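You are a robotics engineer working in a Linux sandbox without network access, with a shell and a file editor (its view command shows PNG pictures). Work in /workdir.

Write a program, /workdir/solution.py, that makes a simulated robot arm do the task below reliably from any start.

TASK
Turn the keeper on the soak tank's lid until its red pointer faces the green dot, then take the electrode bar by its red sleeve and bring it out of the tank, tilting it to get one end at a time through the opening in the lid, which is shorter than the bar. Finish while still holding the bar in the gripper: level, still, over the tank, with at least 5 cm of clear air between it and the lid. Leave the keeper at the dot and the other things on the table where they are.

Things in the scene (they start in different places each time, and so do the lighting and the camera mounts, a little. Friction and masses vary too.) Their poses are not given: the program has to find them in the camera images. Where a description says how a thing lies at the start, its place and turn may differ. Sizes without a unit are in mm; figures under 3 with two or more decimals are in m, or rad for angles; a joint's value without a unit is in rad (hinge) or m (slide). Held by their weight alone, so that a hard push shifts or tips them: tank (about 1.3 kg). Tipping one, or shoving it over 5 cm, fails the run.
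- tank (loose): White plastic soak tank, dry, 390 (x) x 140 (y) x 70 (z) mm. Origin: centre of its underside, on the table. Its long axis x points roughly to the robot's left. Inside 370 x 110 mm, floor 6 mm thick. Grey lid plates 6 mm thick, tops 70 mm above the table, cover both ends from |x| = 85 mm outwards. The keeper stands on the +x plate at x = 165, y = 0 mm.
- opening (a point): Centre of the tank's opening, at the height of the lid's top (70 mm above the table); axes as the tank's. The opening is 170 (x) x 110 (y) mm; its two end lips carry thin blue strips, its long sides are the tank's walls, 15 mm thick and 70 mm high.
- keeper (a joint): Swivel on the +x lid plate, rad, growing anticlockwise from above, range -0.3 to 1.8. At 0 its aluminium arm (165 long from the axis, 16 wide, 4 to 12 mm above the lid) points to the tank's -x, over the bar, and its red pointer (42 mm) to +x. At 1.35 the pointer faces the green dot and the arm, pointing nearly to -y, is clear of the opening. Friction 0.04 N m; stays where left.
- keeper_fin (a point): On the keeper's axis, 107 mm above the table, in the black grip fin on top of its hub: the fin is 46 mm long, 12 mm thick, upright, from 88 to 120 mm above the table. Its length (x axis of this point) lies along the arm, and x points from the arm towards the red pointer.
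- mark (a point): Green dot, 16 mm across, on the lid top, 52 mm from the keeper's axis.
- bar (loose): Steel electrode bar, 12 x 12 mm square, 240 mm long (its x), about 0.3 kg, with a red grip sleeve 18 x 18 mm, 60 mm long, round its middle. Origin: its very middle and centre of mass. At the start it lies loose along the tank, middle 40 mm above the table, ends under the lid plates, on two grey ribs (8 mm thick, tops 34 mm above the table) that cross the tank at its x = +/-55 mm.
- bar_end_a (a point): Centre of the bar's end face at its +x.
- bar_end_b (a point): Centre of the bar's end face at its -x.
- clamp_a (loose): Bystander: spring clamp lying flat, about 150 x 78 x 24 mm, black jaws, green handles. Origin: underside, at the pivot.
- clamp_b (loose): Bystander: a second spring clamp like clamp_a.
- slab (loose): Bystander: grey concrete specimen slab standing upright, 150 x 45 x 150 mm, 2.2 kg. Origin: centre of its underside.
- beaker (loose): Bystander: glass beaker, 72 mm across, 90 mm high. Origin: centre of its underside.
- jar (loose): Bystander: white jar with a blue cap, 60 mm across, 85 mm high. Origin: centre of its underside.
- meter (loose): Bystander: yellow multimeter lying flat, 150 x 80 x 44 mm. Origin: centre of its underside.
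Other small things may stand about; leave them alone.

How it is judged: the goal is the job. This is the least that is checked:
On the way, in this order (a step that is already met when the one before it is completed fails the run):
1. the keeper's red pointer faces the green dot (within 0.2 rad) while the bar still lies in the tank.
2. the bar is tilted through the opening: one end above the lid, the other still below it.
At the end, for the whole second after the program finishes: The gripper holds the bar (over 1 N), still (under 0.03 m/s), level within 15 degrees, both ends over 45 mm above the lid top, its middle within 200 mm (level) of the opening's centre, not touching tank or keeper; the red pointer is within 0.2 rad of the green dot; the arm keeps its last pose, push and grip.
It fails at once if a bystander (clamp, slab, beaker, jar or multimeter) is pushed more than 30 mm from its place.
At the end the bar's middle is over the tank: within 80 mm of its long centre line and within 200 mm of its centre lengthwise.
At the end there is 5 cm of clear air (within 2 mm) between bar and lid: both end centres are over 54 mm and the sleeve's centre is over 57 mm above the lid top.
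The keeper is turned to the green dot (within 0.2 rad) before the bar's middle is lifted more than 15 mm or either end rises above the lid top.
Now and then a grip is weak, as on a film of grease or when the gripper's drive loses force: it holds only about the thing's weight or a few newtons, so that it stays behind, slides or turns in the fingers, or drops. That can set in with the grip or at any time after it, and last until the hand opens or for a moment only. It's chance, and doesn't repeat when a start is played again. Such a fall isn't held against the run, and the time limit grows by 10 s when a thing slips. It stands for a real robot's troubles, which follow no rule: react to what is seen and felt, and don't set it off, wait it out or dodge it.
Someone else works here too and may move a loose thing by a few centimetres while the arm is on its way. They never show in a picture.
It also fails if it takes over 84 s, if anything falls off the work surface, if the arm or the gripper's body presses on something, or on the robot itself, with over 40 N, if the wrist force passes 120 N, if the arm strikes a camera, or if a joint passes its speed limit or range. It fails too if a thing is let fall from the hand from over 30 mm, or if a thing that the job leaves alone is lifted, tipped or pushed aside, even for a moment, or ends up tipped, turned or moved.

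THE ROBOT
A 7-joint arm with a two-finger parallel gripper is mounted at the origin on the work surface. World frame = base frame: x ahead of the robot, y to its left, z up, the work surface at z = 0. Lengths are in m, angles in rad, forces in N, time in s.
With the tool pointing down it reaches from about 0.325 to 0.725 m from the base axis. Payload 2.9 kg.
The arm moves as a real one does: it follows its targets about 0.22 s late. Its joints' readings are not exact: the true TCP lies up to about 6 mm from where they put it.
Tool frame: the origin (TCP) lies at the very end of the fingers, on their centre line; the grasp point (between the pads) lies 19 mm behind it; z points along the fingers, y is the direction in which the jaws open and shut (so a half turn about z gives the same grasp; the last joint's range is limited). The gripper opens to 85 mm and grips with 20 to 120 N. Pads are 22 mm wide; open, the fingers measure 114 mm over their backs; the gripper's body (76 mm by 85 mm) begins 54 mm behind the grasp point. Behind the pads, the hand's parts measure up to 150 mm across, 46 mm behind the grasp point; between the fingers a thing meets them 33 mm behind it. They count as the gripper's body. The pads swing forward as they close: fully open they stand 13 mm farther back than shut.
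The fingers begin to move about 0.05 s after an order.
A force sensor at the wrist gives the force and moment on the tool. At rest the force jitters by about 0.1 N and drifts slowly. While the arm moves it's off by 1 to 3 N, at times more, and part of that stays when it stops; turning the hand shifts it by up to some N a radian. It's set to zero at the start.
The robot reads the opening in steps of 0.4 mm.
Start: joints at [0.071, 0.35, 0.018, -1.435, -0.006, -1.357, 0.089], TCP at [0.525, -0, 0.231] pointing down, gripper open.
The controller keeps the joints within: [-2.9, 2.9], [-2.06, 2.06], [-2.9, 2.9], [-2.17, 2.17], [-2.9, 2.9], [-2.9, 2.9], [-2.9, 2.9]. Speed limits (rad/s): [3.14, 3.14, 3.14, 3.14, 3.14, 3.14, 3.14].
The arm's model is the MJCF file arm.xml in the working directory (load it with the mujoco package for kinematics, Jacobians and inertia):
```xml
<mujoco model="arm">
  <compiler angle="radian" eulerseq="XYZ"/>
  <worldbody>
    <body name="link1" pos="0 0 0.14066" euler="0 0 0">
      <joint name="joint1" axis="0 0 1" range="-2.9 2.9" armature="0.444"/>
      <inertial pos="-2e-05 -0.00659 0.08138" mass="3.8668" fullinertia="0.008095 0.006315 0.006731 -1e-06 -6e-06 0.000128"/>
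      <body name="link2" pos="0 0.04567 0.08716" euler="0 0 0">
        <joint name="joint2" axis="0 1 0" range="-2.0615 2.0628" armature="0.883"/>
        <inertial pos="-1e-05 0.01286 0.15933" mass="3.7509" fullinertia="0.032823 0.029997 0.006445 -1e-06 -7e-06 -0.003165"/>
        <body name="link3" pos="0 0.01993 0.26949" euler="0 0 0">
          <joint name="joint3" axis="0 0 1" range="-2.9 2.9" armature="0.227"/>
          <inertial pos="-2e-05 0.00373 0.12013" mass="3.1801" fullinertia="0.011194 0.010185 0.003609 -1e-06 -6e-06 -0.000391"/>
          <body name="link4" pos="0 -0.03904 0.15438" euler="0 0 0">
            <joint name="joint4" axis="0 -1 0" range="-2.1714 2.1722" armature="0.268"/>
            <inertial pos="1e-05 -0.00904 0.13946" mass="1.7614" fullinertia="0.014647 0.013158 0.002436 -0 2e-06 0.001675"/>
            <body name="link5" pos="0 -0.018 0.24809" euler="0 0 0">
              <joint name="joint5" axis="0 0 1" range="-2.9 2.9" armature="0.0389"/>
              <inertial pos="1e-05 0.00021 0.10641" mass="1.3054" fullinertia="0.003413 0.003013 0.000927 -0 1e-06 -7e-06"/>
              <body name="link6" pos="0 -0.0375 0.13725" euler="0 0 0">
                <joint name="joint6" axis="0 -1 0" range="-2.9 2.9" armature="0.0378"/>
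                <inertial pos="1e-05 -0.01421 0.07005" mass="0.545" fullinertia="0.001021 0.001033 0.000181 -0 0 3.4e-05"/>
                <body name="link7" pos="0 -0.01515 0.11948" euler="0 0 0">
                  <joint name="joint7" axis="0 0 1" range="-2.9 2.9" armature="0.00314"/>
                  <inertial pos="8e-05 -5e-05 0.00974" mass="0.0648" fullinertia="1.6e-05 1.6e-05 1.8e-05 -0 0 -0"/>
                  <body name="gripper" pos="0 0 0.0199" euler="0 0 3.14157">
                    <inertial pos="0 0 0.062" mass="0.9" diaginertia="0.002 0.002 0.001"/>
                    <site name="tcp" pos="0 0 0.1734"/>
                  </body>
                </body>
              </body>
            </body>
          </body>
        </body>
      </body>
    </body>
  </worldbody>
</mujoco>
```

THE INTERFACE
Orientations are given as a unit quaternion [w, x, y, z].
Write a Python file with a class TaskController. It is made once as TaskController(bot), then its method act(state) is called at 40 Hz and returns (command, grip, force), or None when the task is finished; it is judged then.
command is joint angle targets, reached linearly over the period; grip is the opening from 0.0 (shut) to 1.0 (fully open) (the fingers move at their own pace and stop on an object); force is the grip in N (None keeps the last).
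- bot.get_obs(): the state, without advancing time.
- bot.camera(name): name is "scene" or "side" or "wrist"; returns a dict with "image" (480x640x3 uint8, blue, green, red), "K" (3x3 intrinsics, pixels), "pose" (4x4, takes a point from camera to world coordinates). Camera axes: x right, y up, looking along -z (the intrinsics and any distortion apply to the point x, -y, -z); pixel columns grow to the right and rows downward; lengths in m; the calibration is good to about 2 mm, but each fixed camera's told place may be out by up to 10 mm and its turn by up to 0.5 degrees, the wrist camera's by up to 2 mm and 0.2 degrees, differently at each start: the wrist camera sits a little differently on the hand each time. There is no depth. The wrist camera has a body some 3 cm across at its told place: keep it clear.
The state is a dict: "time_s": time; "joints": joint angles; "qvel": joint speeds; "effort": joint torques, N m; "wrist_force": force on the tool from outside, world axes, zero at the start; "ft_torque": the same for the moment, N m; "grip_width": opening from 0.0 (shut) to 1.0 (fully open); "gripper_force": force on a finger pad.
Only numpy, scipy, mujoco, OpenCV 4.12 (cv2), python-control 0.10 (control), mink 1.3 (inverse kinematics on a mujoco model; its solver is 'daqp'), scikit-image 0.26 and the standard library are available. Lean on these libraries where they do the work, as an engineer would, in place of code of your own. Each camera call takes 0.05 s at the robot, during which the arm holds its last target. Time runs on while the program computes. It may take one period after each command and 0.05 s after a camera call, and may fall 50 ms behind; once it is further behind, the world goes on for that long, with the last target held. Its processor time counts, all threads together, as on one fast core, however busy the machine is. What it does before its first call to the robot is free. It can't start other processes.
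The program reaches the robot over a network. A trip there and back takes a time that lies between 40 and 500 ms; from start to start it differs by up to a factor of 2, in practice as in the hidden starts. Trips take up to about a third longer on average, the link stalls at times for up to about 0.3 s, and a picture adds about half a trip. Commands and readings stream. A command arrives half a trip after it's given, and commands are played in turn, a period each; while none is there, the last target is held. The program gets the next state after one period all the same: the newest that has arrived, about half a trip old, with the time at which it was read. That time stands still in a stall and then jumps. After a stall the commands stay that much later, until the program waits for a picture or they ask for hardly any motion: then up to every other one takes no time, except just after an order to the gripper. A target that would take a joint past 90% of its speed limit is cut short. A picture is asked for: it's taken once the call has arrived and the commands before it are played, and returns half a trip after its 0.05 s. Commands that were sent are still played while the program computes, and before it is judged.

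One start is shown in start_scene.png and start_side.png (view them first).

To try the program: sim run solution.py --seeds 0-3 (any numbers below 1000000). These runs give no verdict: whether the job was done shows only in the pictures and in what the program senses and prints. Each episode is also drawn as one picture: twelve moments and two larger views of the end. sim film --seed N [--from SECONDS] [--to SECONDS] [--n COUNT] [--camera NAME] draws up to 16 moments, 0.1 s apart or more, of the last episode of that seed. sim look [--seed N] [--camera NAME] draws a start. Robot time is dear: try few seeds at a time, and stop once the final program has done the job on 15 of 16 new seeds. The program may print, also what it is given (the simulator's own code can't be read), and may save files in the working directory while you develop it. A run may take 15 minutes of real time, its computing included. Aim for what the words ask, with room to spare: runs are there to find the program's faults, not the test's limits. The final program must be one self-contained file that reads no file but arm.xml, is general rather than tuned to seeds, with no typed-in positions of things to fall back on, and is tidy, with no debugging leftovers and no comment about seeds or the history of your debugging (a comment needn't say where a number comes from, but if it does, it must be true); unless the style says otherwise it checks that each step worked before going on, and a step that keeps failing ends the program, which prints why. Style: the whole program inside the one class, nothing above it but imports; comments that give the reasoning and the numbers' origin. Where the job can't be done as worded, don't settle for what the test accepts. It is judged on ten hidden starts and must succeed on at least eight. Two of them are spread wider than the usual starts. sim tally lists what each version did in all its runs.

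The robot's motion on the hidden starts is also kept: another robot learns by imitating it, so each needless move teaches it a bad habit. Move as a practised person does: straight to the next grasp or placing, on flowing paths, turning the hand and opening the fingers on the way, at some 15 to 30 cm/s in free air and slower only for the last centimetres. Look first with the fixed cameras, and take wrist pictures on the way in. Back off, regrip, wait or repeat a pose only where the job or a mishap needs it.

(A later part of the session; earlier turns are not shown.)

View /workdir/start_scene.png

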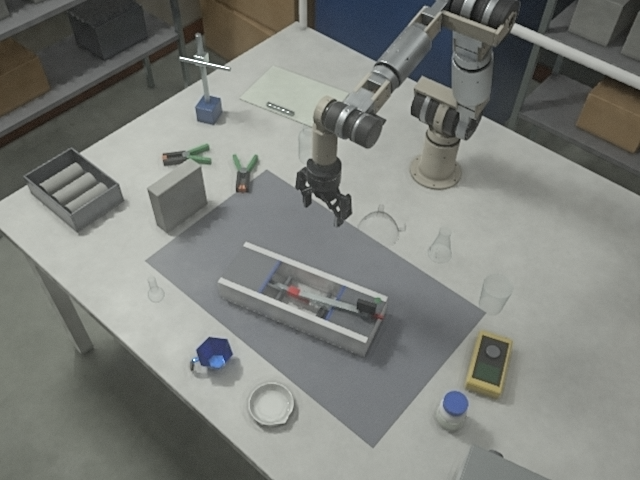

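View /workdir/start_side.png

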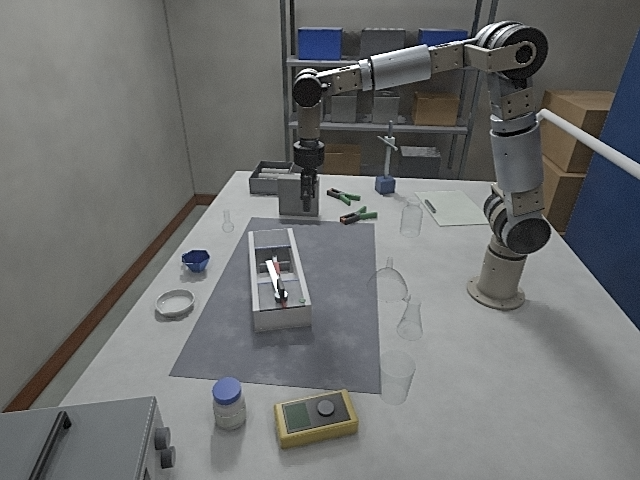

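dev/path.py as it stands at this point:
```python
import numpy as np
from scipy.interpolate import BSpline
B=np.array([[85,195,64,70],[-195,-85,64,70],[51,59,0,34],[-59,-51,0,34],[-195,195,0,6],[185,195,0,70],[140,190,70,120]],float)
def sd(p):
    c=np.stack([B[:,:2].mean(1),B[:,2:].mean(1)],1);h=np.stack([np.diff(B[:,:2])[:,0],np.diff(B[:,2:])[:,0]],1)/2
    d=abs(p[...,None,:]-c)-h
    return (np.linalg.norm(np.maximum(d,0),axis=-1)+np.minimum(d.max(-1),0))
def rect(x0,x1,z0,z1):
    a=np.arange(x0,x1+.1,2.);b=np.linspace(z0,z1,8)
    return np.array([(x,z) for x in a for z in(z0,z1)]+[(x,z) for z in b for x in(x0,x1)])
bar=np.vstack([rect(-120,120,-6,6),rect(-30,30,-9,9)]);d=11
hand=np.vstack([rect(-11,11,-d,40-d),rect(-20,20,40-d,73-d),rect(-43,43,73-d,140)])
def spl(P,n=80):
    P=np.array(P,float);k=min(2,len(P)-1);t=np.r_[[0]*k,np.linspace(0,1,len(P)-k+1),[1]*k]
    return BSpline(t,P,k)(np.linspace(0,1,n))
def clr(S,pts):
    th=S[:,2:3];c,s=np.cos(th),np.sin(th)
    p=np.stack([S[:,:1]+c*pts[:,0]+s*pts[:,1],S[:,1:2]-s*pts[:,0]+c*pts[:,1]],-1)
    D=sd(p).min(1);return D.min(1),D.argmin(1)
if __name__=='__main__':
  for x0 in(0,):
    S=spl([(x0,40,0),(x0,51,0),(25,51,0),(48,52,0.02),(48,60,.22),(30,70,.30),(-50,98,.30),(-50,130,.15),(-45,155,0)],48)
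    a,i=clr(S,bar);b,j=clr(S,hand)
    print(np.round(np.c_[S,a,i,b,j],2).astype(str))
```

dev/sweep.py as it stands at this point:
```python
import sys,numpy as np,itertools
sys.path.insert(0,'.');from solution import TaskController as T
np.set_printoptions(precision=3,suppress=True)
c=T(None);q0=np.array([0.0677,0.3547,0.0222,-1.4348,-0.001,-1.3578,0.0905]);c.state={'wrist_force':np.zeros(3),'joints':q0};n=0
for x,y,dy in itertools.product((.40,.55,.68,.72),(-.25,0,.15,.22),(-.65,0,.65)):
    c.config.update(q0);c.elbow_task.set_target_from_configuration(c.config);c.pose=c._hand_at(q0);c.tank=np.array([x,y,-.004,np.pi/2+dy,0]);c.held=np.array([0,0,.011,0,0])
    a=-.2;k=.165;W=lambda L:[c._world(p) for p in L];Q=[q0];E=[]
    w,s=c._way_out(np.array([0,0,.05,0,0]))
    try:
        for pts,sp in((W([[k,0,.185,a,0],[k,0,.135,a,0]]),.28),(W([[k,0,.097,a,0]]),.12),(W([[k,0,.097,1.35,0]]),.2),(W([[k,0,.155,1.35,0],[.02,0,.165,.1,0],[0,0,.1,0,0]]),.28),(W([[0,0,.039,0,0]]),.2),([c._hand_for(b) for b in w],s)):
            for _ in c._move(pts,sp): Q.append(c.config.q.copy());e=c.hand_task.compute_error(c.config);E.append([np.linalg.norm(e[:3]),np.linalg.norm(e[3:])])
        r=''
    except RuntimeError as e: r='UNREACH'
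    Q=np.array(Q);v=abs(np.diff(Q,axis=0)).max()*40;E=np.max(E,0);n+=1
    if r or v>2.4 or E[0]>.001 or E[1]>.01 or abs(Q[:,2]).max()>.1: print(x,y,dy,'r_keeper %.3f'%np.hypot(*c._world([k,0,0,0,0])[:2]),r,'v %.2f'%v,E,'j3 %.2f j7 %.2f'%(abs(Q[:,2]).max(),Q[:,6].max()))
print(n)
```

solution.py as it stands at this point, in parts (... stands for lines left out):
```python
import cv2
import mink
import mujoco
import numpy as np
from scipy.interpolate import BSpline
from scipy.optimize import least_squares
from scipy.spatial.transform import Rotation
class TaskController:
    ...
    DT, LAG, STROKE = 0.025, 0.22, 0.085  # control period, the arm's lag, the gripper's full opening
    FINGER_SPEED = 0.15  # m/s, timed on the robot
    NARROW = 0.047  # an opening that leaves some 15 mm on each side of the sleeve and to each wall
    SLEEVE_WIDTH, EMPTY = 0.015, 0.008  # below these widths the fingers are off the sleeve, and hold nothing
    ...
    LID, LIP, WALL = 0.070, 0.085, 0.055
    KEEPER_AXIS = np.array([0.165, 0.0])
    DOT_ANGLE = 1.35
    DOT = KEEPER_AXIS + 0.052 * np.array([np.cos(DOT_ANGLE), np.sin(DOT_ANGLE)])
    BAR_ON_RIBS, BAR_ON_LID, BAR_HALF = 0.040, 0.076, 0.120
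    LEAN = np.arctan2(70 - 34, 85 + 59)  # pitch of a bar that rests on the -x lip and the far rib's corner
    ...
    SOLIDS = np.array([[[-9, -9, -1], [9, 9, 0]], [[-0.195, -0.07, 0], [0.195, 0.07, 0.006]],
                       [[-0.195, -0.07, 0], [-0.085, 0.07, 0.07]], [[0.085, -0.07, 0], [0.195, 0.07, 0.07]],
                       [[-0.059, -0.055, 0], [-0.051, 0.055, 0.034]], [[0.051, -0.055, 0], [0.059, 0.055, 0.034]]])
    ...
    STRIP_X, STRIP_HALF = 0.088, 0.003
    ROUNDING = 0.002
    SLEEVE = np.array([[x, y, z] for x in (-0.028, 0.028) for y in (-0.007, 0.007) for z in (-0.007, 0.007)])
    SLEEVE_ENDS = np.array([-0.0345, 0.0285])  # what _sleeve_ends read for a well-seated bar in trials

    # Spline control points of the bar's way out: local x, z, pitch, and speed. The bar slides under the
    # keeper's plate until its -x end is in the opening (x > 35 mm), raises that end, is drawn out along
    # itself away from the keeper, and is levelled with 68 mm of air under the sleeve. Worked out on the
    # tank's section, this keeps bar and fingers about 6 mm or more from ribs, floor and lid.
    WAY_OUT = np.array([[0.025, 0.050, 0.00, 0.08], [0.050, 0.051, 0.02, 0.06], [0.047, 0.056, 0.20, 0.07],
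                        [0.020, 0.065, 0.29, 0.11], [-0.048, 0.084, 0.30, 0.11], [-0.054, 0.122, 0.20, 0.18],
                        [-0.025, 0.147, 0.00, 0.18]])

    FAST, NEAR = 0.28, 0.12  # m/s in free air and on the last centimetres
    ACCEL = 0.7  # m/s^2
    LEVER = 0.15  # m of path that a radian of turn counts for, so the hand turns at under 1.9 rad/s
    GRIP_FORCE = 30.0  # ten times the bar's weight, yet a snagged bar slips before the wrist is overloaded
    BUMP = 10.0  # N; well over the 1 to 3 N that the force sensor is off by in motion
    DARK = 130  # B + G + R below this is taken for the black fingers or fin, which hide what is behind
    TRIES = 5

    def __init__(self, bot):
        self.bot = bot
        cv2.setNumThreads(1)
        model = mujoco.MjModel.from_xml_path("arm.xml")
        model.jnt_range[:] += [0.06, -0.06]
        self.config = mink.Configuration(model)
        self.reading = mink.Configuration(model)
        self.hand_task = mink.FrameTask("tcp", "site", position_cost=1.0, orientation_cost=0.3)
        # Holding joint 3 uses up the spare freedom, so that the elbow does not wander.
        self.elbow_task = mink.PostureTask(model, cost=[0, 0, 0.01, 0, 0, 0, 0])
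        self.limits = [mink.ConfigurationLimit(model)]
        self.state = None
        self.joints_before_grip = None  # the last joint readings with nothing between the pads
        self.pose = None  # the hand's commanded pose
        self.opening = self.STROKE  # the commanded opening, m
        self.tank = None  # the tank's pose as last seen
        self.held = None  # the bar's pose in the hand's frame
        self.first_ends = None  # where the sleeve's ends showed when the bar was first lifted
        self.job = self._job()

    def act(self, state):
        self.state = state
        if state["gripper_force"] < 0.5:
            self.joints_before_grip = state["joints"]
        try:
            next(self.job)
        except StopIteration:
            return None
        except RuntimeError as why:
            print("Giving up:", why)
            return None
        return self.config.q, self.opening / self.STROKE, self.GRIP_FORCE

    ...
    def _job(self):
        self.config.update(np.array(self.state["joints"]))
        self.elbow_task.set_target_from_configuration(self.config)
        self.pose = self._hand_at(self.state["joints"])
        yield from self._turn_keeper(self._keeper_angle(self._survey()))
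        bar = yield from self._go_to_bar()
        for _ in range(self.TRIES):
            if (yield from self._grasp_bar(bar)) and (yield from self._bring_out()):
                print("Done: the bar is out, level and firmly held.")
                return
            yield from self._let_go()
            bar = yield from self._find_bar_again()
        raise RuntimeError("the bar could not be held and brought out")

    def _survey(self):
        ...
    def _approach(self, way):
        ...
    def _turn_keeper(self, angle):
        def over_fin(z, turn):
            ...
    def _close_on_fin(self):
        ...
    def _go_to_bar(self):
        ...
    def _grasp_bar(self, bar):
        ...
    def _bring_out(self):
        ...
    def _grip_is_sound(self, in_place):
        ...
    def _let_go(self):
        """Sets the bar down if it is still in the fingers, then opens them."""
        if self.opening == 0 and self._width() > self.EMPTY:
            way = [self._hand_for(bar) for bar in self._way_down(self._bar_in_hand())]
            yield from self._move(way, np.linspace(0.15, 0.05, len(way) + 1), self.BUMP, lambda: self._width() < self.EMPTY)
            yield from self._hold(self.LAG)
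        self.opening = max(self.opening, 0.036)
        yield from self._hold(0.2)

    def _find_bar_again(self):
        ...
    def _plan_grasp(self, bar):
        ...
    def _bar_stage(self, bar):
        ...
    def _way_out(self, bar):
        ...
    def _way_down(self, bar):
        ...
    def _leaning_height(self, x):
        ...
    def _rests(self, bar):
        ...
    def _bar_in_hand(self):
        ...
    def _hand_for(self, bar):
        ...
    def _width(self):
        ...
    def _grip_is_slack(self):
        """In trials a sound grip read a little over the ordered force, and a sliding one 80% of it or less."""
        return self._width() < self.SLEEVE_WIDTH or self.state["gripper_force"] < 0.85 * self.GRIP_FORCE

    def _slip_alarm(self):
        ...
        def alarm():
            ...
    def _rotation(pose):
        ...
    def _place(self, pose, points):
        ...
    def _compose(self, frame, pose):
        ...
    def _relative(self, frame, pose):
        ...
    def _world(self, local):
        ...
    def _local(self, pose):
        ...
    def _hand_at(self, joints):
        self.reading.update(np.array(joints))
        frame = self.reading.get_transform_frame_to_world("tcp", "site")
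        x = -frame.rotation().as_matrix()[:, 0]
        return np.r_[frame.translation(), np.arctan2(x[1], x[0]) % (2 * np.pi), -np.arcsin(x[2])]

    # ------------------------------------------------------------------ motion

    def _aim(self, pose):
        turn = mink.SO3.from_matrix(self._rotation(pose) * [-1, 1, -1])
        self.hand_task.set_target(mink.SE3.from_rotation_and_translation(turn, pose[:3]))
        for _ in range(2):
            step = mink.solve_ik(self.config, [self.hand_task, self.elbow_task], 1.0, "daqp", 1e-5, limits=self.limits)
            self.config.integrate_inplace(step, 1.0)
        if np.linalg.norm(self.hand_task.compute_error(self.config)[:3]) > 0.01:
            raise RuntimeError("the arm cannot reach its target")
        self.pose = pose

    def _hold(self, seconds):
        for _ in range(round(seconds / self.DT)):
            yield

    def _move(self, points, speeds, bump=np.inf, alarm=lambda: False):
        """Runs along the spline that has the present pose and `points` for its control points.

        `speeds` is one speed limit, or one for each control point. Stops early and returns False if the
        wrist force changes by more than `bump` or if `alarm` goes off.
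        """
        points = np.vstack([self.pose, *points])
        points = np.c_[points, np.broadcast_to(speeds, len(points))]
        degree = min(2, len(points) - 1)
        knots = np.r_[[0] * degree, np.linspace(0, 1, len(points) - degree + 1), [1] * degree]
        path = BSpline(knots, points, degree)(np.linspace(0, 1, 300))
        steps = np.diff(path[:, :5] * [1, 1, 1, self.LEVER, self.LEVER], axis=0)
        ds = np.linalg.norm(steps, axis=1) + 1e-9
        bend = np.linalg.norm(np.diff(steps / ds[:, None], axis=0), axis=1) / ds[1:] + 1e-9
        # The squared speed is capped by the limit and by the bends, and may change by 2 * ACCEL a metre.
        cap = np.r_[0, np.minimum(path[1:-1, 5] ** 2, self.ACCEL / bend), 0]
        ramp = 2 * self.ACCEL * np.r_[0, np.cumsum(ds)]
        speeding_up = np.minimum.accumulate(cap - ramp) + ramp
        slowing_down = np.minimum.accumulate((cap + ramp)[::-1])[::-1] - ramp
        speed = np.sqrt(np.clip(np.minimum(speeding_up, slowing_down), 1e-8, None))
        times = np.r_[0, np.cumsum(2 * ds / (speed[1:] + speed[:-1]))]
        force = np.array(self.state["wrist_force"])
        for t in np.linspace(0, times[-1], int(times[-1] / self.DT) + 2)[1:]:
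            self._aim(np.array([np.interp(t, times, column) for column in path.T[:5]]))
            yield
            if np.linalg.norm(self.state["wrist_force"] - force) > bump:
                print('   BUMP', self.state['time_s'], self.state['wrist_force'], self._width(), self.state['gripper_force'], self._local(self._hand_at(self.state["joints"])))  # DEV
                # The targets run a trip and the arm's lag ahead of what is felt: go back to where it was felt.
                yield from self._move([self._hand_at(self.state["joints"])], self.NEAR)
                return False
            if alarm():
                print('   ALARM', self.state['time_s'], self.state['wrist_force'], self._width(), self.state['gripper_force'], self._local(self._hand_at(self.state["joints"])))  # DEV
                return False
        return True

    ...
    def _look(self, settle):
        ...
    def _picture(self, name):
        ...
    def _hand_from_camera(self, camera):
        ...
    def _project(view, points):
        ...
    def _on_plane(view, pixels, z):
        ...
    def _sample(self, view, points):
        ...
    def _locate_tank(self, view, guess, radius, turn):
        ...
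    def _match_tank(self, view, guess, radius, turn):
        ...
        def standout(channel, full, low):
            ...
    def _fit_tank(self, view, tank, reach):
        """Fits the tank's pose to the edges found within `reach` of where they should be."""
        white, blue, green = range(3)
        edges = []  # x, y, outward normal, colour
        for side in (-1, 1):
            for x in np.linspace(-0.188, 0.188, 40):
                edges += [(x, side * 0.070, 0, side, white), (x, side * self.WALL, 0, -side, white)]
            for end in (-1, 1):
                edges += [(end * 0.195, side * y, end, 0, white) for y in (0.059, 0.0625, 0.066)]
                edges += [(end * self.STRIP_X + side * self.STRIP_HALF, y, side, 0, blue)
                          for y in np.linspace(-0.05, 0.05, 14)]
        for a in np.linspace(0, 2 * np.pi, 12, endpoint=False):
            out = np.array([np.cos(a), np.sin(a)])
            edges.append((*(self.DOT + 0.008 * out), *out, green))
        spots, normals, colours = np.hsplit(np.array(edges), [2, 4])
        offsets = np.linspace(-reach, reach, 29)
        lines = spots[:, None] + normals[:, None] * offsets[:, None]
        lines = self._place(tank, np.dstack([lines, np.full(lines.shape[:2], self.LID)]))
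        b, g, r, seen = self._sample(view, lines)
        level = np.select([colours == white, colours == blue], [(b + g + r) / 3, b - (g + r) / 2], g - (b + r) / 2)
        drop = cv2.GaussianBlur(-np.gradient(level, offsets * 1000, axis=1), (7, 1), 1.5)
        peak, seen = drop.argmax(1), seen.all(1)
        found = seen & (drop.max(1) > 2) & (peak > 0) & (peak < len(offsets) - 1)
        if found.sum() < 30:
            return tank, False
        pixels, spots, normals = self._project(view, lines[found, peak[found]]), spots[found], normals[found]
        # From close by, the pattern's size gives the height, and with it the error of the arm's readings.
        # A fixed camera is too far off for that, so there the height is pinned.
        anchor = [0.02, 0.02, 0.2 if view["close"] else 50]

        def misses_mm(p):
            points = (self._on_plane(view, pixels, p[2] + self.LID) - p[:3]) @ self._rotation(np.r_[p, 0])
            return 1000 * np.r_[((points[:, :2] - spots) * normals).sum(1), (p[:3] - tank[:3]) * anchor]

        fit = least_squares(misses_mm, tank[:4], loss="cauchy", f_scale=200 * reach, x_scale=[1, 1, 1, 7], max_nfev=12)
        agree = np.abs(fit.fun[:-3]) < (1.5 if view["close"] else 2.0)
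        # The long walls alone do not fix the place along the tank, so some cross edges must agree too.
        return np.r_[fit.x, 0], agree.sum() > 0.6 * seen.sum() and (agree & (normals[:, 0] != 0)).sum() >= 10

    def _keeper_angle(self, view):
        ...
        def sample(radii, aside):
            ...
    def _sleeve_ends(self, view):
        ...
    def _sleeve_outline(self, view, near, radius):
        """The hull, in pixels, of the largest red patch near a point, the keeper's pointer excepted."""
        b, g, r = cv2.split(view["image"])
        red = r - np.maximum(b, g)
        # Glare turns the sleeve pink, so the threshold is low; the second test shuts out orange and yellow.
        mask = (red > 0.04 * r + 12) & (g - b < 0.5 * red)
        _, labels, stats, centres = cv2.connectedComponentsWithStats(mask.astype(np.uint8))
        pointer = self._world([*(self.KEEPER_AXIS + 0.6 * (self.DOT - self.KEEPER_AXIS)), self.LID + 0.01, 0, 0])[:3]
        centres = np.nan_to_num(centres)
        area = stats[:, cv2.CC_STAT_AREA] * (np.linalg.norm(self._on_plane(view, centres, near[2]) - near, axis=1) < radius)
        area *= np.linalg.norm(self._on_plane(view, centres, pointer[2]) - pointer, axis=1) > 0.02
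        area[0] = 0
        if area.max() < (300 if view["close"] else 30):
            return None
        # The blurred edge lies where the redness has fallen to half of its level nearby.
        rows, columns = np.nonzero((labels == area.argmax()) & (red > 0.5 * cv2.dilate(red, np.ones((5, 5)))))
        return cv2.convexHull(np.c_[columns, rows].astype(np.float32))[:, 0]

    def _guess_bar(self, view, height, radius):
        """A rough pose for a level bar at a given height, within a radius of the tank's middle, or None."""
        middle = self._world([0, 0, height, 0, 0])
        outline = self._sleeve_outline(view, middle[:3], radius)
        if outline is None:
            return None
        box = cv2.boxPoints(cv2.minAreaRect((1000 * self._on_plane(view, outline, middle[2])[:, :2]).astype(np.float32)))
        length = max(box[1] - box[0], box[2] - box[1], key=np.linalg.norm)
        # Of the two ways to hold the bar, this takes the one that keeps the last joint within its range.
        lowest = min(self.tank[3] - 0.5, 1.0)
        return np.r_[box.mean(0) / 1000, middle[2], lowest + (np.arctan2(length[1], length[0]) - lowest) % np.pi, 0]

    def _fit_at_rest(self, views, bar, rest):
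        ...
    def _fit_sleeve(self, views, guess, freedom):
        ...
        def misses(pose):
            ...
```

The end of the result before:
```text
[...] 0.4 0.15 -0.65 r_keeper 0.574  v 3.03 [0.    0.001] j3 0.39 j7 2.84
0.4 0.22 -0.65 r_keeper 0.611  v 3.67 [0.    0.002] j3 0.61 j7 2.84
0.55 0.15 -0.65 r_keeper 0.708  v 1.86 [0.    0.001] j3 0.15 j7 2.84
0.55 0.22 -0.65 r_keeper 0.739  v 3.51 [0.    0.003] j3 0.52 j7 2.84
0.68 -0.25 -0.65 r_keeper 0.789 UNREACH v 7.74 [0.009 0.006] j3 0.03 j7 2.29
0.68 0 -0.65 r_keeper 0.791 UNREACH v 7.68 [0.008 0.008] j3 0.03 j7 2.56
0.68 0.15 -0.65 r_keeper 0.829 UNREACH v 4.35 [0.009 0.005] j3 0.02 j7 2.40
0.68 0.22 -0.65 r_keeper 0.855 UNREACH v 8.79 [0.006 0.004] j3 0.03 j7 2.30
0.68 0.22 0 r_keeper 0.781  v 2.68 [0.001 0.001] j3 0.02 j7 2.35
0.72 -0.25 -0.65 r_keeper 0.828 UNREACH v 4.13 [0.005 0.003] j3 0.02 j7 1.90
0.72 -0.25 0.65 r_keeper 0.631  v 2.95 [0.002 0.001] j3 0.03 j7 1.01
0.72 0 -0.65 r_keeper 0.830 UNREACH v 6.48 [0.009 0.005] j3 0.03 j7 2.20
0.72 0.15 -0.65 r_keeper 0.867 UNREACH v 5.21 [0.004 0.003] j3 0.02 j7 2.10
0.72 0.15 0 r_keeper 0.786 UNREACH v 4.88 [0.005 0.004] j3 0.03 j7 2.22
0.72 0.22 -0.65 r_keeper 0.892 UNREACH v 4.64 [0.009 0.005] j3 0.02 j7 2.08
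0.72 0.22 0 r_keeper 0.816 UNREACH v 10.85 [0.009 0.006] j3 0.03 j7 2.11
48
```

```bash
cd /workdir; python - <<'E'
s=open('solution.py').read()
def rep(a,b):
    global s
    assert s.count(a)==1,a
    s=s.replace(a,b)
rep("        return self.config.q, self.opening","        return self.command, self.opening")
rep("        self.pose = None  # the hand's commanded pose\n","        self.command = None  # the commanded joint angles\n        self.pose = None  # the hand's commanded pose\n")
rep("""        self.config.update(np.array(self.state["joints"]))
""","""        self.command = np.array(self.state["joints"])
        self.config.update(self.command)
""")
rep("""    def _aim(self, pose):
""",'''    def _step_to(self, pose):
        """Commands a nearby pose: in one period, or in more if a joint would have to go too fast."""
''')
rep("""        self.pose = pose

""","""        self.pose = pose
        periods = int(np.abs(self.config.q - self.command).max() / (self.JOINT_SPEED * self.DT)) + 1
        for joints in np.linspace(self.command, self.config.q, periods + 1)[1:]:
            self.command = joints
            yield

""")
rep("""            self._aim(np.array([np.interp(t, times, column) for column in path.T[:5]]))
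            yield
""","""            yield from self._step_to(np.array([np.interp(t, times, column) for column in path.T[:5]]))
""")
rep("    GRIP_FORCE = 30.0","    JOINT_SPEED = 2.4  # rad/s, three quarters of the joints' limit\n    GRIP_FORCE = 30.0")
rep("In trials a sound grip read a little over the ordered force, and a sliding one 80% of it or less.","In trials a sound grip read 30 to 35 N, and grips that were losing the bar fell below 25 N.")
rep("keeps bar and fingers about 6 mm or more from","keeps bar and fingers over 5 mm from")
rep("""            yield from self._move(way, np.linspace(0.15, 0.05, len(way) + 1), self.BUMP, lambda: self._width() < self.EMPTY)
""","""            speeds = np.linspace(0.15, 0.05, len(way) + 1)
            yield from self._move(way, speeds, self.BUMP, lambda: self._width() < self.EMPTY)
""")
rep("""        centres = np.nan_to_num(centres)
        area = stats[:, cv2.CC_STAT_AREA] * (np.linalg.norm(self._on_plane(view, centres, near[2]) - near, axis=1) < radius)
        area *= np.linalg.norm(self._on_plane(view, centres, pointer[2]) - pointer, axis=1) > 0.02
""","""
        def distance_to(point):
            return np.linalg.norm(self._on_plane(view, centres, point[2]) - point, axis=1)

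        area = stats[:, cv2.CC_STAT_AREA] * (distance_to(near) < radius) * (distance_to(pointer) > 0.02)
""")
rep("""        box = cv2.boxPoints(cv2.minAreaRect((1000 * self._on_plane(view, outline, middle[2])[:, :2]).astype(np.float32)))
""","""        footprint_mm = 1000 * self._on_plane(view, outline, middle[2])[:, :2]
        box = cv2.boxPoints(cv2.minAreaRect(footprint_mm.astype(np.float32)))
""")
rep("""        # The spare""" if False else """        model.jnt_range[:] += [0.06, -0.06]
""","""        model.jnt_range[:] += [0.06, -0.06]  # room for overshoot at the joint limits
""")
rep("""        for _ in range(2):
            step = mink.solve_ik(self.config, [self.hand_task, self.elbow_task], 1.0, "daqp", 1e-5, limits=self.limits)
""","""        tasks = [self.hand_task, self.elbow_task]
        for _ in range(2):
            step = mink.solve_ik(self.config, tasks, 1.0, "daqp", damping=1e-5, limits=self.limits)
""")
rep("""        # The long walls alone""","""        # Good fits in trials had over 80% of the visible edges agree in wrist pictures; a bad one had 46%.
        # The long walls alone""")
open('dev/sol_dev.py','w').write(s)
open('solution.py','w').write(''.join(l for l in s.splitlines(True) if '# DEV' not in l))
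E
cat > dev/resume.py <<'E'
import sys;sys.path[:0]=['.','dev']
from path import *;from solution import TaskController as T
c=T(None);M=np.array([1000,1000,1.])
def route(b):
    w,_=c._way_out(b);return spl(np.vstack([b,w])[:,[0,2,4]]*M,150)
for x0 in(-25,-10,0,10,20): S=route(np.array([x0/1000,0,.05,0,0]));print(x0,clr(S,bar)[0].min().round(1),clr(S,hand)[0].min().round(1))
S0=route(np.array([0,0,.05,0,0]))
for p in list(S0[::6])+[(25,58.7,.245),(0,65,.245),(-40,75,.245),(46,52.5,-.027),(60,52,-.027),(0,86,0)]:
    b=np.array([p[0]/1000,0,p[1]/1000,0,p[2]]);S=route(b);print(np.round(p,2),c._bar_stage(b),clr(S,bar)[0].min().round(1),clr(S,hand)[0].min().round(1))
E
python dev/resume.py; sed -i 's/c.config.update(q0);/c.config.update(q0);c.command=q0;/; s/Q.append(c.config.q.copy())/Q.append(c.command.copy())/' dev/sweep.py; python dev/sweep.py | grep -v UNREACH; awk 'length>120{print FILENAME": "FNR}' solution.py; cat solution.py
```

```text
-25 6.6 5.5
-10 6.6 5.5
0 6.6 5.5
10 6.6 5.5
20 4.9 5.8
[ 0. 50.  0.] inside 6.6 5.5
[11.35 50.03  0.  ] inside 6.6 5.5
[21.24 50.12  0.  ] inside 5.0 5.8
[2.967e+01 5.026e+01 1.000e-02] inside 6.0 5.6
[3.665e+01 5.047e+01 1.000e-02] inside 6.6 5.5
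[4.210e+01 5.079e+01 2.000e-02] inside 7.4 5.6
[4.591e+01 5.135e+01 4.000e-02] inside 7.3 6.0
[48.09 52.15  0.06] inside 7.1 6.3
[48.64 53.17  0.1 ] inside 7.0 6.5
[47.61 54.43  0.14] inside 8.0 8.0
[45.17 55.93  0.18] inside 9.0 9.2
[41.34 57.65  0.21] inside 9.3 10.2
[36.1  59.61  0.24] inside 9.5 11.0
[29.29 61.87  0.26] threaded 9.9 20.0
[20.17 64.67  0.27] threaded 9.9 28.8
[ 8.66 68.07  0.29] threaded 7.4 29.8
[-5.24 72.04  0.29] threaded 8.8 29.3
[-20.94  76.65   0.3 ] threaded 10.8 28.7
[-33.96  82.29   0.29] threaded 10.7 27.8
[-43.35  89.04   0.28] threaded 11.7 26.9
[-49.12  96.89   0.27] threaded 16.8 29.5
[-51.27 105.84   0.24] free 20.9 34.5
[-49.71 115.58   0.2 ] free 24.0 43.2
[-44.41 126.03   0.15] free 34.4 54.6
[-3.5380e+01  1.3718e+02  7.0000e-02] free 49.7 68.4
[25.   58.7   0.24] threaded 8.7 21.3
[ 0.   65.    0.24] threaded 8.1 29.4
[-40.    75.     0.24] threaded 9.8 26.2
[ 4.60e+01  5.25e+01 -3.00e-02] inside 2.3 6.7
[ 6.0e+01  5.2e+01 -3.0e-02] inside 2.2 6.7
[ 0 86  0] free 10.0 57.3
0.4 -0.25 0.65 r_keeper 0.323  v 2.26 [0.001 0.003] j3 0.55 j7 0.88
0.4 0 0.65 r_keeper 0.328  v 2.10 [0.001 0.003] j3 0.68 j7 1.66
0.4 0.15 -0.65 r_keeper 0.574  v 2.37 [0.    0.001] j3 0.39 j7 2.84
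0.4 0.22 -0.65 r_keeper 0.611  v 2.32 [0.    0.002] j3 0.61 j7 2.84
0.55 0.15 -0.65 r_keeper 0.708  v 1.86 [0.    0.001] j3 0.15 j7 2.84
0.55 0.22 -0.65 r_keeper 0.739  v 2.22 [0.    0.003] j3 0.52 j7 2.84
0.72 -0.25 0.65 r_keeper 0.631  v 2.17 [0.002 0.001] j3 0.03 j7 1.01
48
import cv2
import mink
import mujoco
import numpy as np
from scipy.interpolate import BSpline
from scipy.optimize import least_squares
from scipy.spatial.transform import Rotation


class TaskController:
    """Turns the keeper to the dot, then threads the bar out of the tank.

    A pose is [x, y, z, yaw, pitch] (m, rad); positive pitch raises the -x end. The hand's pose is that of
    its TCP, with the fingers along -z, the jaws along y and the wrist camera on the -x side. Poses are in
    the world frame unless called local, which means in the tank's frame.

    The job is a generator that yields once a control period. The joint readings put the hand up to 6 mm
    wrong, but they put the wrist camera equally wrong, so each grasp is aimed from a close wrist picture.
    """

    DT, LAG, STROKE = 0.025, 0.22, 0.085  # control period, the arm's lag, the gripper's full opening
    FINGER_SPEED = 0.15  # m/s, timed on the robot
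    NARROW = 0.047  # an opening that leaves some 15 mm on each side of the sleeve and to each wall
    SLEEVE_WIDTH, EMPTY = 0.015, 0.008  # below these widths the fingers are off the sleeve, and hold nothing

    # Geometry from the task description, in the tank's frame.
    LID, LIP, WALL = 0.070, 0.085, 0.055
    KEEPER_AXIS = np.array([0.165, 0.0])
    DOT_ANGLE = 1.35
    DOT = KEEPER_AXIS + 0.052 * np.array([np.cos(DOT_ANGLE), np.sin(DOT_ANGLE)])
    BAR_ON_RIBS, BAR_ON_LID, BAR_HALF = 0.040, 0.076, 0.120
    LEAN = np.arctan2(70 - 34, 85 + 59)  # pitch of a bar that rests on the -x lip and the far rib's corner
    # Boxes (low corner, high corner) that the fingertips must miss: table, floor, lid plates, ribs.
    SOLIDS = np.array([[[-9, -9, -1], [9, 9, 0]], [[-0.195, -0.07, 0], [0.195, 0.07, 0.006]],
                       [[-0.195, -0.07, 0], [-0.085, 0.07, 0.07]], [[0.085, -0.07, 0], [0.195, 0.07, 0.07]],
                       [[-0.059, -0.055, 0], [-0.051, 0.055, 0.034]], [[0.051, -0.055, 0], [0.059, 0.055, 0.034]]])
    # Measured in wrist pictures: the blue strips are 6 mm wide and start at the lips, and the sleeve's red
    # outline is that of its 60 x 18 x 18 mm box with the edges rounded by 2 mm (balls at these corners).
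    STRIP_X, STRIP_HALF = 0.088, 0.003
    ROUNDING = 0.002
    SLEEVE = np.array([[x, y, z] for x in (-0.028, 0.028) for y in (-0.007, 0.007) for z in (-0.007, 0.007)])
    SLEEVE_ENDS = np.array([-0.0345, 0.0285])  # what _sleeve_ends read for a well-seated bar in trials

    # Spline control points of the bar's way out: local x, z, pitch, and speed. The bar slides under the
    # keeper's plate until its -x end is in the opening (x > 35 mm), raises that end, is drawn out along
    # itself away from the keeper, and is levelled with 68 mm of air under the sleeve. Worked out on the
    # tank's section, this keeps bar and fingers over 5 mm from ribs, floor and lid.
    WAY_OUT = np.array([[0.025, 0.050, 0.00, 0.08], [0.050, 0.051, 0.02, 0.06], [0.047, 0.056, 0.20, 0.07],
                        [0.020, 0.065, 0.29, 0.11], [-0.048, 0.084, 0.30, 0.11], [-0.054, 0.122, 0.20, 0.18],
                        [-0.025, 0.147, 0.00, 0.18]])

    FAST, NEAR = 0.28, 0.12  # m/s in free air and on the last centimetres
    ACCEL = 0.7  # m/s^2
    LEVER = 0.15  # m of path that a radian of turn counts for, so the hand turns at under 1.9 rad/s
    JOINT_SPEED = 2.4  # rad/s, three quarters of the joints' limit
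    GRIP_FORCE = 30.0  # ten times the bar's weight, yet a snagged bar slips before the wrist is overloaded
    BUMP = 10.0  # N; well over the 1 to 3 N that the force sensor is off by in motion
    DARK = 130  # B + G + R below this is taken for the black fingers or fin, which hide what is behind
    TRIES = 5

    def __init__(self, bot):
        self.bot = bot
        cv2.setNumThreads(1)
        model = mujoco.MjModel.from_xml_path("arm.xml")
        model.jnt_range[:] += [0.06, -0.06]  # room for overshoot at the joint limits
        self.config = mink.Configuration(model)
        self.reading = mink.Configuration(model)
        self.hand_task = mink.FrameTask("tcp", "site", position_cost=1.0, orientation_cost=0.3)
        # Holding joint 3 uses up the spare freedom, so that the elbow does not wander.
        self.elbow_task = mink.PostureTask(model, cost=[0, 0, 0.01, 0, 0, 0, 0])
        self.limits = [mink.ConfigurationLimit(model)]
        self.state = None
        self.joints_before_grip = None  # the last joint readings with nothing between the pads
        self.command = None  # the commanded joint angles
        self.pose = None  # the hand's commanded pose
        self.opening = self.STROKE  # the commanded opening, m
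        self.tank = None  # the tank's pose as last seen
        self.held = None  # the bar's pose in the hand's frame
        self.first_ends = None  # where the sleeve's ends showed when the bar was first lifted
        self.job = self._job()

    def act(self, state):
        self.state = state
        if state["gripper_force"] < 0.5:
            self.joints_before_grip = state["joints"]
        try:
            next(self.job)
        except StopIteration:
            return None
        except RuntimeError as why:
            print("Giving up:", why)
            return None
        return self.command, self.opening / self.STROKE, self.GRIP_FORCE

    # ------------------------------------------------------------------ the job

    def _job(self):
        self.command = np.array(self.state["joints"])
        self.config.update(self.command)
        self.elbow_task.set_target_from_configuration(self.config)
        self.pose = self._hand_at(self.state["joints"])
        yield from self._turn_keeper(self._keeper_angle(self._survey()))
        bar = yield from self._go_to_bar()
        for _ in range(self.TRIES):
            if (yield from self._grasp_bar(bar)) and (yield from self._bring_out()):
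                print("Done: the bar is out, level and firmly held.")
                return
            yield from self._let_go()
            bar = yield from self._find_bar_again()
        raise RuntimeError("the bar could not be held and brought out")

    def _survey(self):
        """Finds the tank anywhere in reach, pointing roughly left; returns the view that showed it."""
        for name in ("scene", "wrist", "side"):
            view = self._picture(name)
            # The search is centred on the middle of the arm's reach (0.325 to 0.725 m).
            if self._locate_tank(view, np.array([0.525, 0, 0, np.pi / 2, 0]), 0.26, 0.9):
                return view
        raise RuntimeError("no camera shows the tank")

    def _approach(self, way):
        """Follows local poses to a lookout and returns a wrist view in which the tank was found."""
        for _ in range(3):
            yield from self._move([self._world(pose) for pose in way], self.FAST)
            view = yield from self._look(0.1)
            if view["shows_tank"]:
                return view
            print("The tank is not where it was; searching for it again.")
            self._survey()
            way = [[*self._local(self.pose)[:2], 0.2, *way[-1][3:]], [*way[-1][:2], 0.2, *way[-1][3:]], way[-1]]
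        raise RuntimeError("the wrist camera does not show the tank")

    def _turn_keeper(self, angle):
        def over_fin(z, turn):
            return [*self.KEEPER_AXIS, z, turn, 0]

        # The fin spans z = 88 to 120 mm: the fingertips look from 15 mm above it and grip 9 mm above the hub.
        look, grip = 0.135, 0.097
        self.opening = 0.065
        view = yield from self._approach([over_fin(0.185, angle), over_fin(look, angle)])
        angle = self._keeper_angle(view)
        for _ in range(self.TRIES):
            way_in = [over_fin(min(self._local(self.pose)[2], look), angle), over_fin(grip, angle)]
            turned = False
            if (yield from self._move([self._world(pose) for pose in way_in], self.NEAR, self.BUMP)):
                yield from self._hold(self.LAG)
                if (yield from self._close_on_fin()):
                    # The jaws line the fin up with the hand, so the hand's yaw is the keeper's angle.
                    # Hand and tank are coupled here, and 10 N between them was seen in a normal turn.
                    turned = yield from self._move([self._world(over_fin(grip, self.DOT_ANGLE))], 0.2, 2.5 * self.BUMP)
                    yield from self._hold(self.LAG + 0.1)
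            self.opening = self.NARROW
            if turned:
                view = yield from self._look(0.1)  # taken while the fingers open
            else:
                yield from self._hold(0.2)
                view = yield from self._approach([[*self._local(self.pose)[:2], look, self._local(self.pose)[3], 0]])
            angle = self._keeper_angle(view)
            if abs(angle - self.DOT_ANGLE) < 0.1:  # half of what is allowed
                return
            print("The keeper is not at the dot yet; gripping it again.")
        raise RuntimeError("the keeper would not turn to the dot")

    def _close_on_fin(self):
        """Shuts the fingers and tells whether they stopped on something as thick as the fin, 12 mm."""
        self.opening = 0.0
        for _ in range(round(2.0 / self.DT)):
            yield
            if self._width() < 0.016 and self.state["gripper_force"] > 0.5:
                return self._width() > self.EMPTY
        return False

    def _go_to_bar(self):
        """Rises off the fin, swings over the opening and returns the bar's pose."""
        x, y, _, yaw, _ = self._local(self.pose)
        view = yield from self._approach([[x, y, 0.155, yaw, 0], [0.02, 0, 0.165, 0.1, 0], [0, 0, 0.10, 0, 0]])
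        bar = self._guess_bar(view, self.BAR_ON_RIBS, 0.08)
        if bar is not None:
            # One picture is enough here, because the untouched bar is known to lie on the ribs.
            bar, miss = self._fit_at_rest([view], bar, self._rests(bar)[0])
            if miss < 2:
                return bar
        return (yield from self._find_bar_again())

    def _grasp_bar(self, bar):
        """Closes on the sleeve and lifts the bar 10 mm off its supports; tells whether it came along."""
        hand, opening = self._plan_grasp(bar)
        self.opening = opening
        # The hand is lined up before the fingertips pass the lid's top, then goes straight in.
        height = max(0.03, self.tank[2] + self.LID + 0.01 - hand[2])
        way_in = [self._compose(hand, [0, 0, height, 0, 0]), self._compose(hand, [0, 0, 0.02, 0, 0]), hand]
        if not (yield from self._move(way_in, [0.2, 0.2, self.NEAR, 0.08], self.BUMP)):
            print("The fingers met something on the way to the sleeve.")
            return False
        for last_try in (False, True):
            yield from self._hold(self.LAG)
            self.opening = 0.0
            yield from self._hold(0.15 + (opening - 0.018) / self.FINGER_SPEED)
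            yield from self._move([hand + [0, 0, 0.010, 0, 0]], 0.06)
            view = yield from self._look(self.LAG + 0.05)
            # Joint friction leaves the hand a few mm off its target, so the grip is taken from the readings.
            # The jaws have centred the bar and squared it.
            self.held = self._relative(self._hand_at(self.joints_before_grip), bar) * [1, 0, 1, 0, 1]
            self.first_ends = self._sleeve_ends(view)
            if self._grip_is_sound(np.abs(self.first_ends - self.SLEEVE_ENDS).max() < 0.004):
                return True
            if last_try or self._width() < self.SLEEVE_WIDTH:
                return False
            # The sleeve is still between the pads and has hardly left its place: open and shut again there.
            yield from self._move([hand], 0.06)
            yield from self._hold(self.LAG)
            self.opening = opening
            yield from self._hold(0.1)

    def _bring_out(self):
        """Carries the bar out. An alarm stops the hand, and a picture then shows if the bar has slipped."""
        for _ in range(3):
            way, speeds = self._way_out(self._bar_in_hand())
            arrived = yield from self._move([self._hand_for(bar) for bar in way], speeds, self.BUMP, self._slip_alarm())
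            view = yield from self._look(self.LAG + 0.1)
            if not self._grip_is_sound(np.abs(self._sleeve_ends(view) - self.first_ends).max() < 0.003):
                return False
            if arrived:
                return True
        return False

    def _grip_is_sound(self, in_place):
        if self._width() < self.EMPTY:
            print("The bar is not in the hand.")
        elif self._grip_is_slack() or not in_place:
            print("The grip is weak or the bar has slipped; setting it down for a new grip.")
        else:
            return True
        return False

    def _let_go(self):
        """Sets the bar down if it is still in the fingers, then opens them."""
        if self.opening == 0 and self._width() > self.EMPTY:
            way = [self._hand_for(bar) for bar in self._way_down(self._bar_in_hand())]
            speeds = np.linspace(0.15, 0.05, len(way) + 1)
            yield from self._move(way, speeds, self.BUMP, lambda: self._width() < self.EMPTY)
            yield from self._hold(self.LAG)
< truncated lines 287-484 >
...  cap = np.r_[0, np.minimum(path[1:-1, 5] ** 2, self.ACCEL / bend), 0]
        ramp = 2 * self.ACCEL * np.r_[0, np.cumsum(ds)]
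        speeding_up = np.minimum.accumulate(cap - ramp) + ramp
        slowing_down = np.minimum.accumulate((cap + ramp)[::-1])[::-1] - ramp
        speed = np.sqrt(np.clip(np.minimum(speeding_up, slowing_down), 1e-8, None))
        times = np.r_[0, np.cumsum(2 * ds / (speed[1:] + speed[:-1]))]
        force = np.array(self.state["wrist_force"])
        for t in np.linspace(0, times[-1], int(times[-1] / self.DT) + 2)[1:]:
            yield from self._step_to(np.array([np.interp(t, times, column) for column in path.T[:5]]))
            if np.linalg.norm(self.state["wrist_force"] - force) > bump:
                # The targets run a trip and the arm's lag ahead of what is felt: go back to where it was felt.
                yield from self._move([self._hand_at(self.state["joints"])], self.NEAR)
                return False
            if alarm():
                return False
        return True

    # ------------------------------------------------------------------ pictures

    def _look(self, settle):
        """Takes a wrist picture and updates the tank's pose from it, as someone may have moved the tank."""
        yield from self._hold(settle)
        view = self._picture("wrist")
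        view["shows_tank"] = self._locate_tank(view, self.tank, 0.07, 0.3)
        return view

    def _picture(self, name):
        shot = self.bot.camera(name)
        self.state = self.bot.get_obs()
        pose, image = np.asarray(shot["pose"]), shot["image"].astype(np.float32)
        # Most of the scene is grey or white, so its median tint is the light's and is divided out.
        sparse = image[::8, ::8].reshape(-1, 3) + 1
        image /= np.median(sparse / sparse.mean(1, keepdims=True), axis=0)
        return {"image": image, "eye": pose[:3, 3], "focal": shot["K"][0][0], "close": name == "wrist",
                "hand": self._hand_from_camera(pose) if name == "wrist" else None,
                "P": np.asarray(shot["K"]) @ np.diag([1.0, -1, -1]) @ np.linalg.inv(pose)[:3]}

    def _hand_from_camera(self, camera):
        """The hand's pose at the moment of a wrist picture. The mount is the told camera pose in the hand's
        frame, measured with the arm at rest: 78 mm aside, 142 mm back, tipped 17.7 degrees inwards."""
        x = camera[:3, :3] @ [-0.0003, -0.9524, -0.3048]
        hand = np.r_[0, 0, 0, np.arctan2(x[1], x[0]) % (2 * np.pi), -np.arcsin(np.clip(x[2], -1, 1))]
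        hand[:3] = camera[:3, 3] - self._place(hand, np.array([-0.0781, 0.0182, 0.1425]))
        return hand

    @staticmethod
    def _project(view, points):
        p = points @ view["P"][:, :3].T + view["P"][:, 3]
        return p[..., :2] / np.maximum(p[..., 2:], 1e-3)

    @staticmethod
    def _on_plane(view, pixels, z):
        rays = np.c_[pixels, np.ones(len(pixels))] @ np.linalg.inv(view["P"][:, :3]).T
        return view["eye"] + rays * (z - view["eye"][2]) / rays[:, 2:]

    def _sample(self, view, points):
        """Blue, green and red at a 2-D array of world points, and where those are really in view."""
        pixels = self._project(view, points).astype(np.float32)
        b, g, r = cv2.split(cv2.remap(view["image"], pixels, None, cv2.INTER_LINEAR, borderMode=cv2.BORDER_REPLICATE))
        height, width = view["image"].shape[:2]
        return b, g, r, ((pixels >= 1) & (pixels <= [width - 2, height - 2])).all(-1) & (b + g + r > self.DARK)

    def _locate_tank(self, view, guess, radius, turn):
        """Looks for the tank within a radius and a turn of a guess; keeps the result if it fits well."""
        tank = self._match_tank(view, guess, radius, turn)
        for reach in (0.010, 0.006, 0.003):
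            tank, good = self._fit_tank(view, tank, reach)
        if good:
            self.tank = tank
        return good

    def _match_tank(self, view, guess, radius, turn):
        """Slides and turns a pattern of blue strips, green dot and white wall tops over the lid's plane."""
        cell = 0.003
        n, pad = int(radius / cell), int(0.22 / cell)
        axis = np.arange(-n - pad, n + pad + 1) * cell
        xs, ys = np.meshgrid(guess[0] + axis, guess[1] + axis, indexing="ij")
        b, g, r, seen = self._sample(view, np.dstack([xs, ys, np.full_like(xs, guess[2] + self.LID)]))
        coverage = cv2.blur(seen.astype(np.float32), (11, 11)) + 1e-6

        def standout(channel, full, low):
            # Only the contrast with the surroundings counts, since the lighting varies.
            around = cv2.blur(channel * seen, (11, 11)) / coverage
            return np.clip((channel - around) / full, low, 1) * seen

        blue, green = standout(b - (g + r) / 2, 12, 0), standout(g - (b + r) / 2, 15, 0)
        light = standout(np.log(b + g + r + 1), 0.15, -1)
        marks = [(green, 6.0, *self.DOT)]
        for side in (-1, 1):
            marks += [(blue, 1.5, side * self.STRIP_X, y) for y in np.linspace(-0.048, 0.048, 7)]
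            marks += [(light, 1.0, x, side * 0.0625) for x in np.linspace(-0.188, 0.188, 10)]
            marks += [(light, -0.7, x, side * 0.048) for x in (-0.18, -0.145, -0.11, 0.11, 0.145)]
            marks += [(light, -0.7, x, side * 0.0625) for x in (-0.203, 0.203)]
        spots = np.array([[x, y, 0] for _, _, x, y in marks])
        best, best_score = guess, -np.inf
        for yaw in guess[3] + np.linspace(-turn, turn, 2 * int(turn / 0.035) + 1):
            cells = np.rint(self._place(np.array([0, 0, 0, yaw, 0]), spots) / cell).astype(int) + pad
            score = np.zeros((2 * n + 1, 2 * n + 1), np.float32)
            for (channel, gain, _, _), (i, j, _) in zip(marks, cells):
                score += gain * channel[i:i + 2 * n + 1, j:j + 2 * n + 1]
            i, j = np.unravel_index(score.argmax(), score.shape)
            if score[i, j] > best_score:
                best, best_score = guess + [(i - n) * cell, (j - n) * cell, 0, yaw - guess[3], 0], score[i, j]
        return best

    def _fit_tank(self, view, tank, reach):
        """Fits the tank's pose to the edges found within `reach` of where they should be."""
        white, blue, green = range(3)
        edges = []  # x, y, outward normal, colour
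        for side in (-1, 1):
            for x in np.linspace(-0.188, 0.188, 40):
                edges += [(x, side * 0.070, 0, side, white), (x, side * self.WALL, 0, -side, white)]
            for end in (-1, 1):
                edges += [(end * 0.195, side * y, end, 0, white) for y in (0.059, 0.0625, 0.066)]
                edges += [(end * self.STRIP_X + side * self.STRIP_HALF, y, side, 0, blue)
                          for y in np.linspace(-0.05, 0.05, 14)]
        for a in np.linspace(0, 2 * np.pi, 12, endpoint=False):
            out = np.array([np.cos(a), np.sin(a)])
            edges.append((*(self.DOT + 0.008 * out), *out, green))
        spots, normals, colours = np.hsplit(np.array(edges), [2, 4])
        offsets = np.linspace(-reach, reach, 29)
        lines = spots[:, None] + normals[:, None] * offsets[:, None]
        lines = self._place(tank, np.dstack([lines, np.full(lines.shape[:2], self.LID)]))
        b, g, r, seen = self._sample(view, lines)
        level = np.select([colours == white, colours == blue], [(b + g + r) / 3, b - (g + r) / 2], g - (b + r) / 2)
        drop = cv2.GaussianBlur(-np.gradient(level, offsets * 1000, axis=1), (7, 1), 1.5)
        peak, seen = drop.argmax(1), seen.all(1)
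        found = seen & (drop.max(1) > 2) & (peak > 0) & (peak < len(offsets) - 1)
        if found.sum() < 30:
            return tank, False
        pixels, spots, normals = self._project(view, lines[found, peak[found]]), spots[found], normals[found]
        # From close by, the pattern's size gives the height, and with it the error of the arm's readings.
        # A fixed camera is too far off for that, so there the height is pinned.
        anchor = [0.02, 0.02, 0.2 if view["close"] else 50]

        def misses_mm(p):
            points = (self._on_plane(view, pixels, p[2] + self.LID) - p[:3]) @ self._rotation(np.r_[p, 0])
            return 1000 * np.r_[((points[:, :2] - spots) * normals).sum(1), (p[:3] - tank[:3]) * anchor]

        fit = least_squares(misses_mm, tank[:4], loss="cauchy", f_scale=200 * reach, x_scale=[1, 1, 1, 7], max_nfev=12)
        agree = np.abs(fit.fun[:-3]) < (1.5 if view["close"] else 2.0)
        # Good fits in trials had over 80% of the visible edges agree in wrist pictures; a bad one had 46%.
        # The long walls alone do not fix the place along the tank, so some cross edges must agree too.
        return np.r_[fit.x, 0], agree.sum() > 0.6 * seen.sum() and (agree & (normals[:, 0] != 0)).sum() >= 10

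    def _keeper_angle(self, view):
        """The angle at which the picture best shows the bright arm's two edges and the red pointer."""
        angles = np.arange(-0.4, 1.9, 0.01)
        along = np.c_[np.cos(angles), np.sin(angles)][:, None]
        across = along[..., ::-1] * [-1, 1]

        def sample(radii, aside):
            xy = self.KEEPER_AXIS + along * radii[:, None] + across * aside
            return self._sample(view, self._place(self.tank, np.dstack([xy, np.full(xy.shape[:2], self.LID + 0.012)])))

        b, g, r, seen = sample(np.linspace(0.026, 0.040, 8), 0)
        score = 0.5 * (np.clip((r - np.maximum(b, g)) / 40, 0, 1) * seen).mean(1)
        # The samples crowd towards the hub: farther out, the steel bar could pass for the arm.
        radii = -np.geomspace(0.025, 0.150, 40)
        for side in (-1, 1):
            *inner, inner_seen = sample(radii, side * 0.006)
            *outer, outer_seen = sample(radii, side * 0.010)
            seen = inner_seen & outer_seen
            score += (np.clip((sum(inner) - sum(outer)) / 60, 0, 1) * seen).sum(1) / np.maximum(seen.sum(1), 25)
        return angles[score.argmax()]

    def _sleeve_ends(self, view):
        """Where the red begins and ends along the top of the held sleeve, as x in the bar's frame.

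        The camera looks at the sleeve aslant, so a slide along or down the fingers and a turn between
        them all move at least one end: 3 mm is a slide of about as much, or a turn of 0.1 rad.
        """
        xs, ys = np.meshgrid(np.arange(-0.05, 0.05, 0.00025), np.linspace(-0.007, 0, 8))
        top = self._place(self._compose(view["hand"], self.held), np.dstack([xs, ys, np.full_like(xs, 0.009)]))
        b, g, r, _ = self._sample(view, top)
        # Glare can whiten the middle of the face, so the redder half of the lines decides.
        red = np.sort(r - np.maximum(b, g) - 0.03 * r, axis=0)[4:].mean(0) > 12
        # The longest red stretch is the sleeve; shorter ones are its reflections.
        runs = np.flatnonzero(np.diff(np.r_[0, red, 0])).reshape(-1, 2)
        if len(runs) == 0:
            return np.full(2, np.nan)
        return xs[0, runs[np.diff(runs).argmax()] - [0, 1]]

    def _sleeve_outline(self, view, near, radius):
        """The hull, in pixels, of the largest red patch near a point, the keeper's pointer excepted."""
        b, g, r = cv2.split(view["image"])
        red = r - np.maximum(b, g)
        # Glare turns the sleeve pink, so the threshold is low; the second test shuts out orange and yellow.
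        mask = (red > 0.04 * r + 12) & (g - b < 0.5 * red)
        _, labels, stats, centres = cv2.connectedComponentsWithStats(mask.astype(np.uint8))
        pointer = self._world([*(self.KEEPER_AXIS + 0.6 * (self.DOT - self.KEEPER_AXIS)), self.LID + 0.01, 0, 0])[:3]

        def distance_to(point):
            return np.linalg.norm(self._on_plane(view, centres, point[2]) - point, axis=1)

        area = stats[:, cv2.CC_STAT_AREA] * (distance_to(near) < radius) * (distance_to(pointer) > 0.02)
        area[0] = 0
        if area.max() < (300 if view["close"] else 30):
            return None
        # The blurred edge lies where the redness has fallen to half of its level nearby.
        rows, columns = np.nonzero((labels == area.argmax()) & (red > 0.5 * cv2.dilate(red, np.ones((5, 5)))))
        return cv2.convexHull(np.c_[columns, rows].astype(np.float32))[:, 0]

    def _guess_bar(self, view, height, radius):
        """A rough pose for a level bar at a given height, within a radius of the tank's middle, or None."""
        middle = self._world([0, 0, height, 0, 0])
        outline = self._sleeve_outline(view, middle[:3], radius)
        if outline is None:
            return None
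        footprint_mm = 1000 * self._on_plane(view, outline, middle[2])[:, :2]
        box = cv2.boxPoints(cv2.minAreaRect(footprint_mm.astype(np.float32)))
        length = max(box[1] - box[0], box[2] - box[1], key=np.linalg.norm)
        # Of the two ways to hold the bar, this takes the one that keeps the last joint within its range.
        lowest = min(self.tank[3] - 0.5, 1.0)
        return np.r_[box.mean(0) / 1000, middle[2], lowest + (np.arctan2(length[1], length[0]) - lowest) % np.pi, 0]

    def _fit_at_rest(self, views, bar, rest):
        """Refits the bar's place and yaw, with its local height and pitch held at those of `rest`."""
        local = self._local(bar)
        local[[2, 4]] = rest
        return self._fit_sleeve(views, self._world(local), [0.05, 0.05, 1e-5, 1, 1e-4])

    def _fit_sleeve(self, views, guess, freedom):
        """Fits the bar's pose so that the sleeve reaches as far as its outline does in every direction.

        Straying `freedom` from the guess costs as much as one pixel. Returns the pose and the rms miss
        in pixels, which is infinite if a view does not show the sleeve.
        """
        turns = np.linspace(0, 2 * np.pi, 48, endpoint=False)
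        directions = np.array([np.cos(turns), np.sin(turns)])
        sightings = []
        for view in views:
            outline = self._sleeve_outline(view, guess[:3], 0.06)
            if outline is None:
                return guess, np.inf
            reach = outline @ directions
            beyond = (outline[reach.argmax(0)] + 4 * directions.T).astype(np.float32)
            hidden = cv2.remap(view["image"], beyond[None], None, cv2.INTER_NEAREST)[0].sum(1) < self.DARK
            sightings.append((view, reach.max(0) + 0.3, hidden))

        def misses(pose):
            corners, parts = self._place(pose, self.SLEEVE), []
            for view, reach, hidden in sightings:
                radii = self.ROUNDING * view["focal"] / np.linalg.norm(corners - view["eye"], axis=1, keepdims=True)
                excess = (self._project(view, corners) @ directions + radii).max(0) - reach
                # Behind a finger or the picture's border the sleeve may go on unseen.
                parts.append(np.where(hidden, np.minimum(excess, 0), excess))
            return np.concatenate(parts + [(pose - guess) / freedom])

        fit = least_squares(misses, guess, loss="soft_l1", x_scale=[1, 1, 1, 30, 30], max_nfev=30)
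        return fit.x, np.sqrt(np.mean(fit.fun[:-5] ** 2))
```

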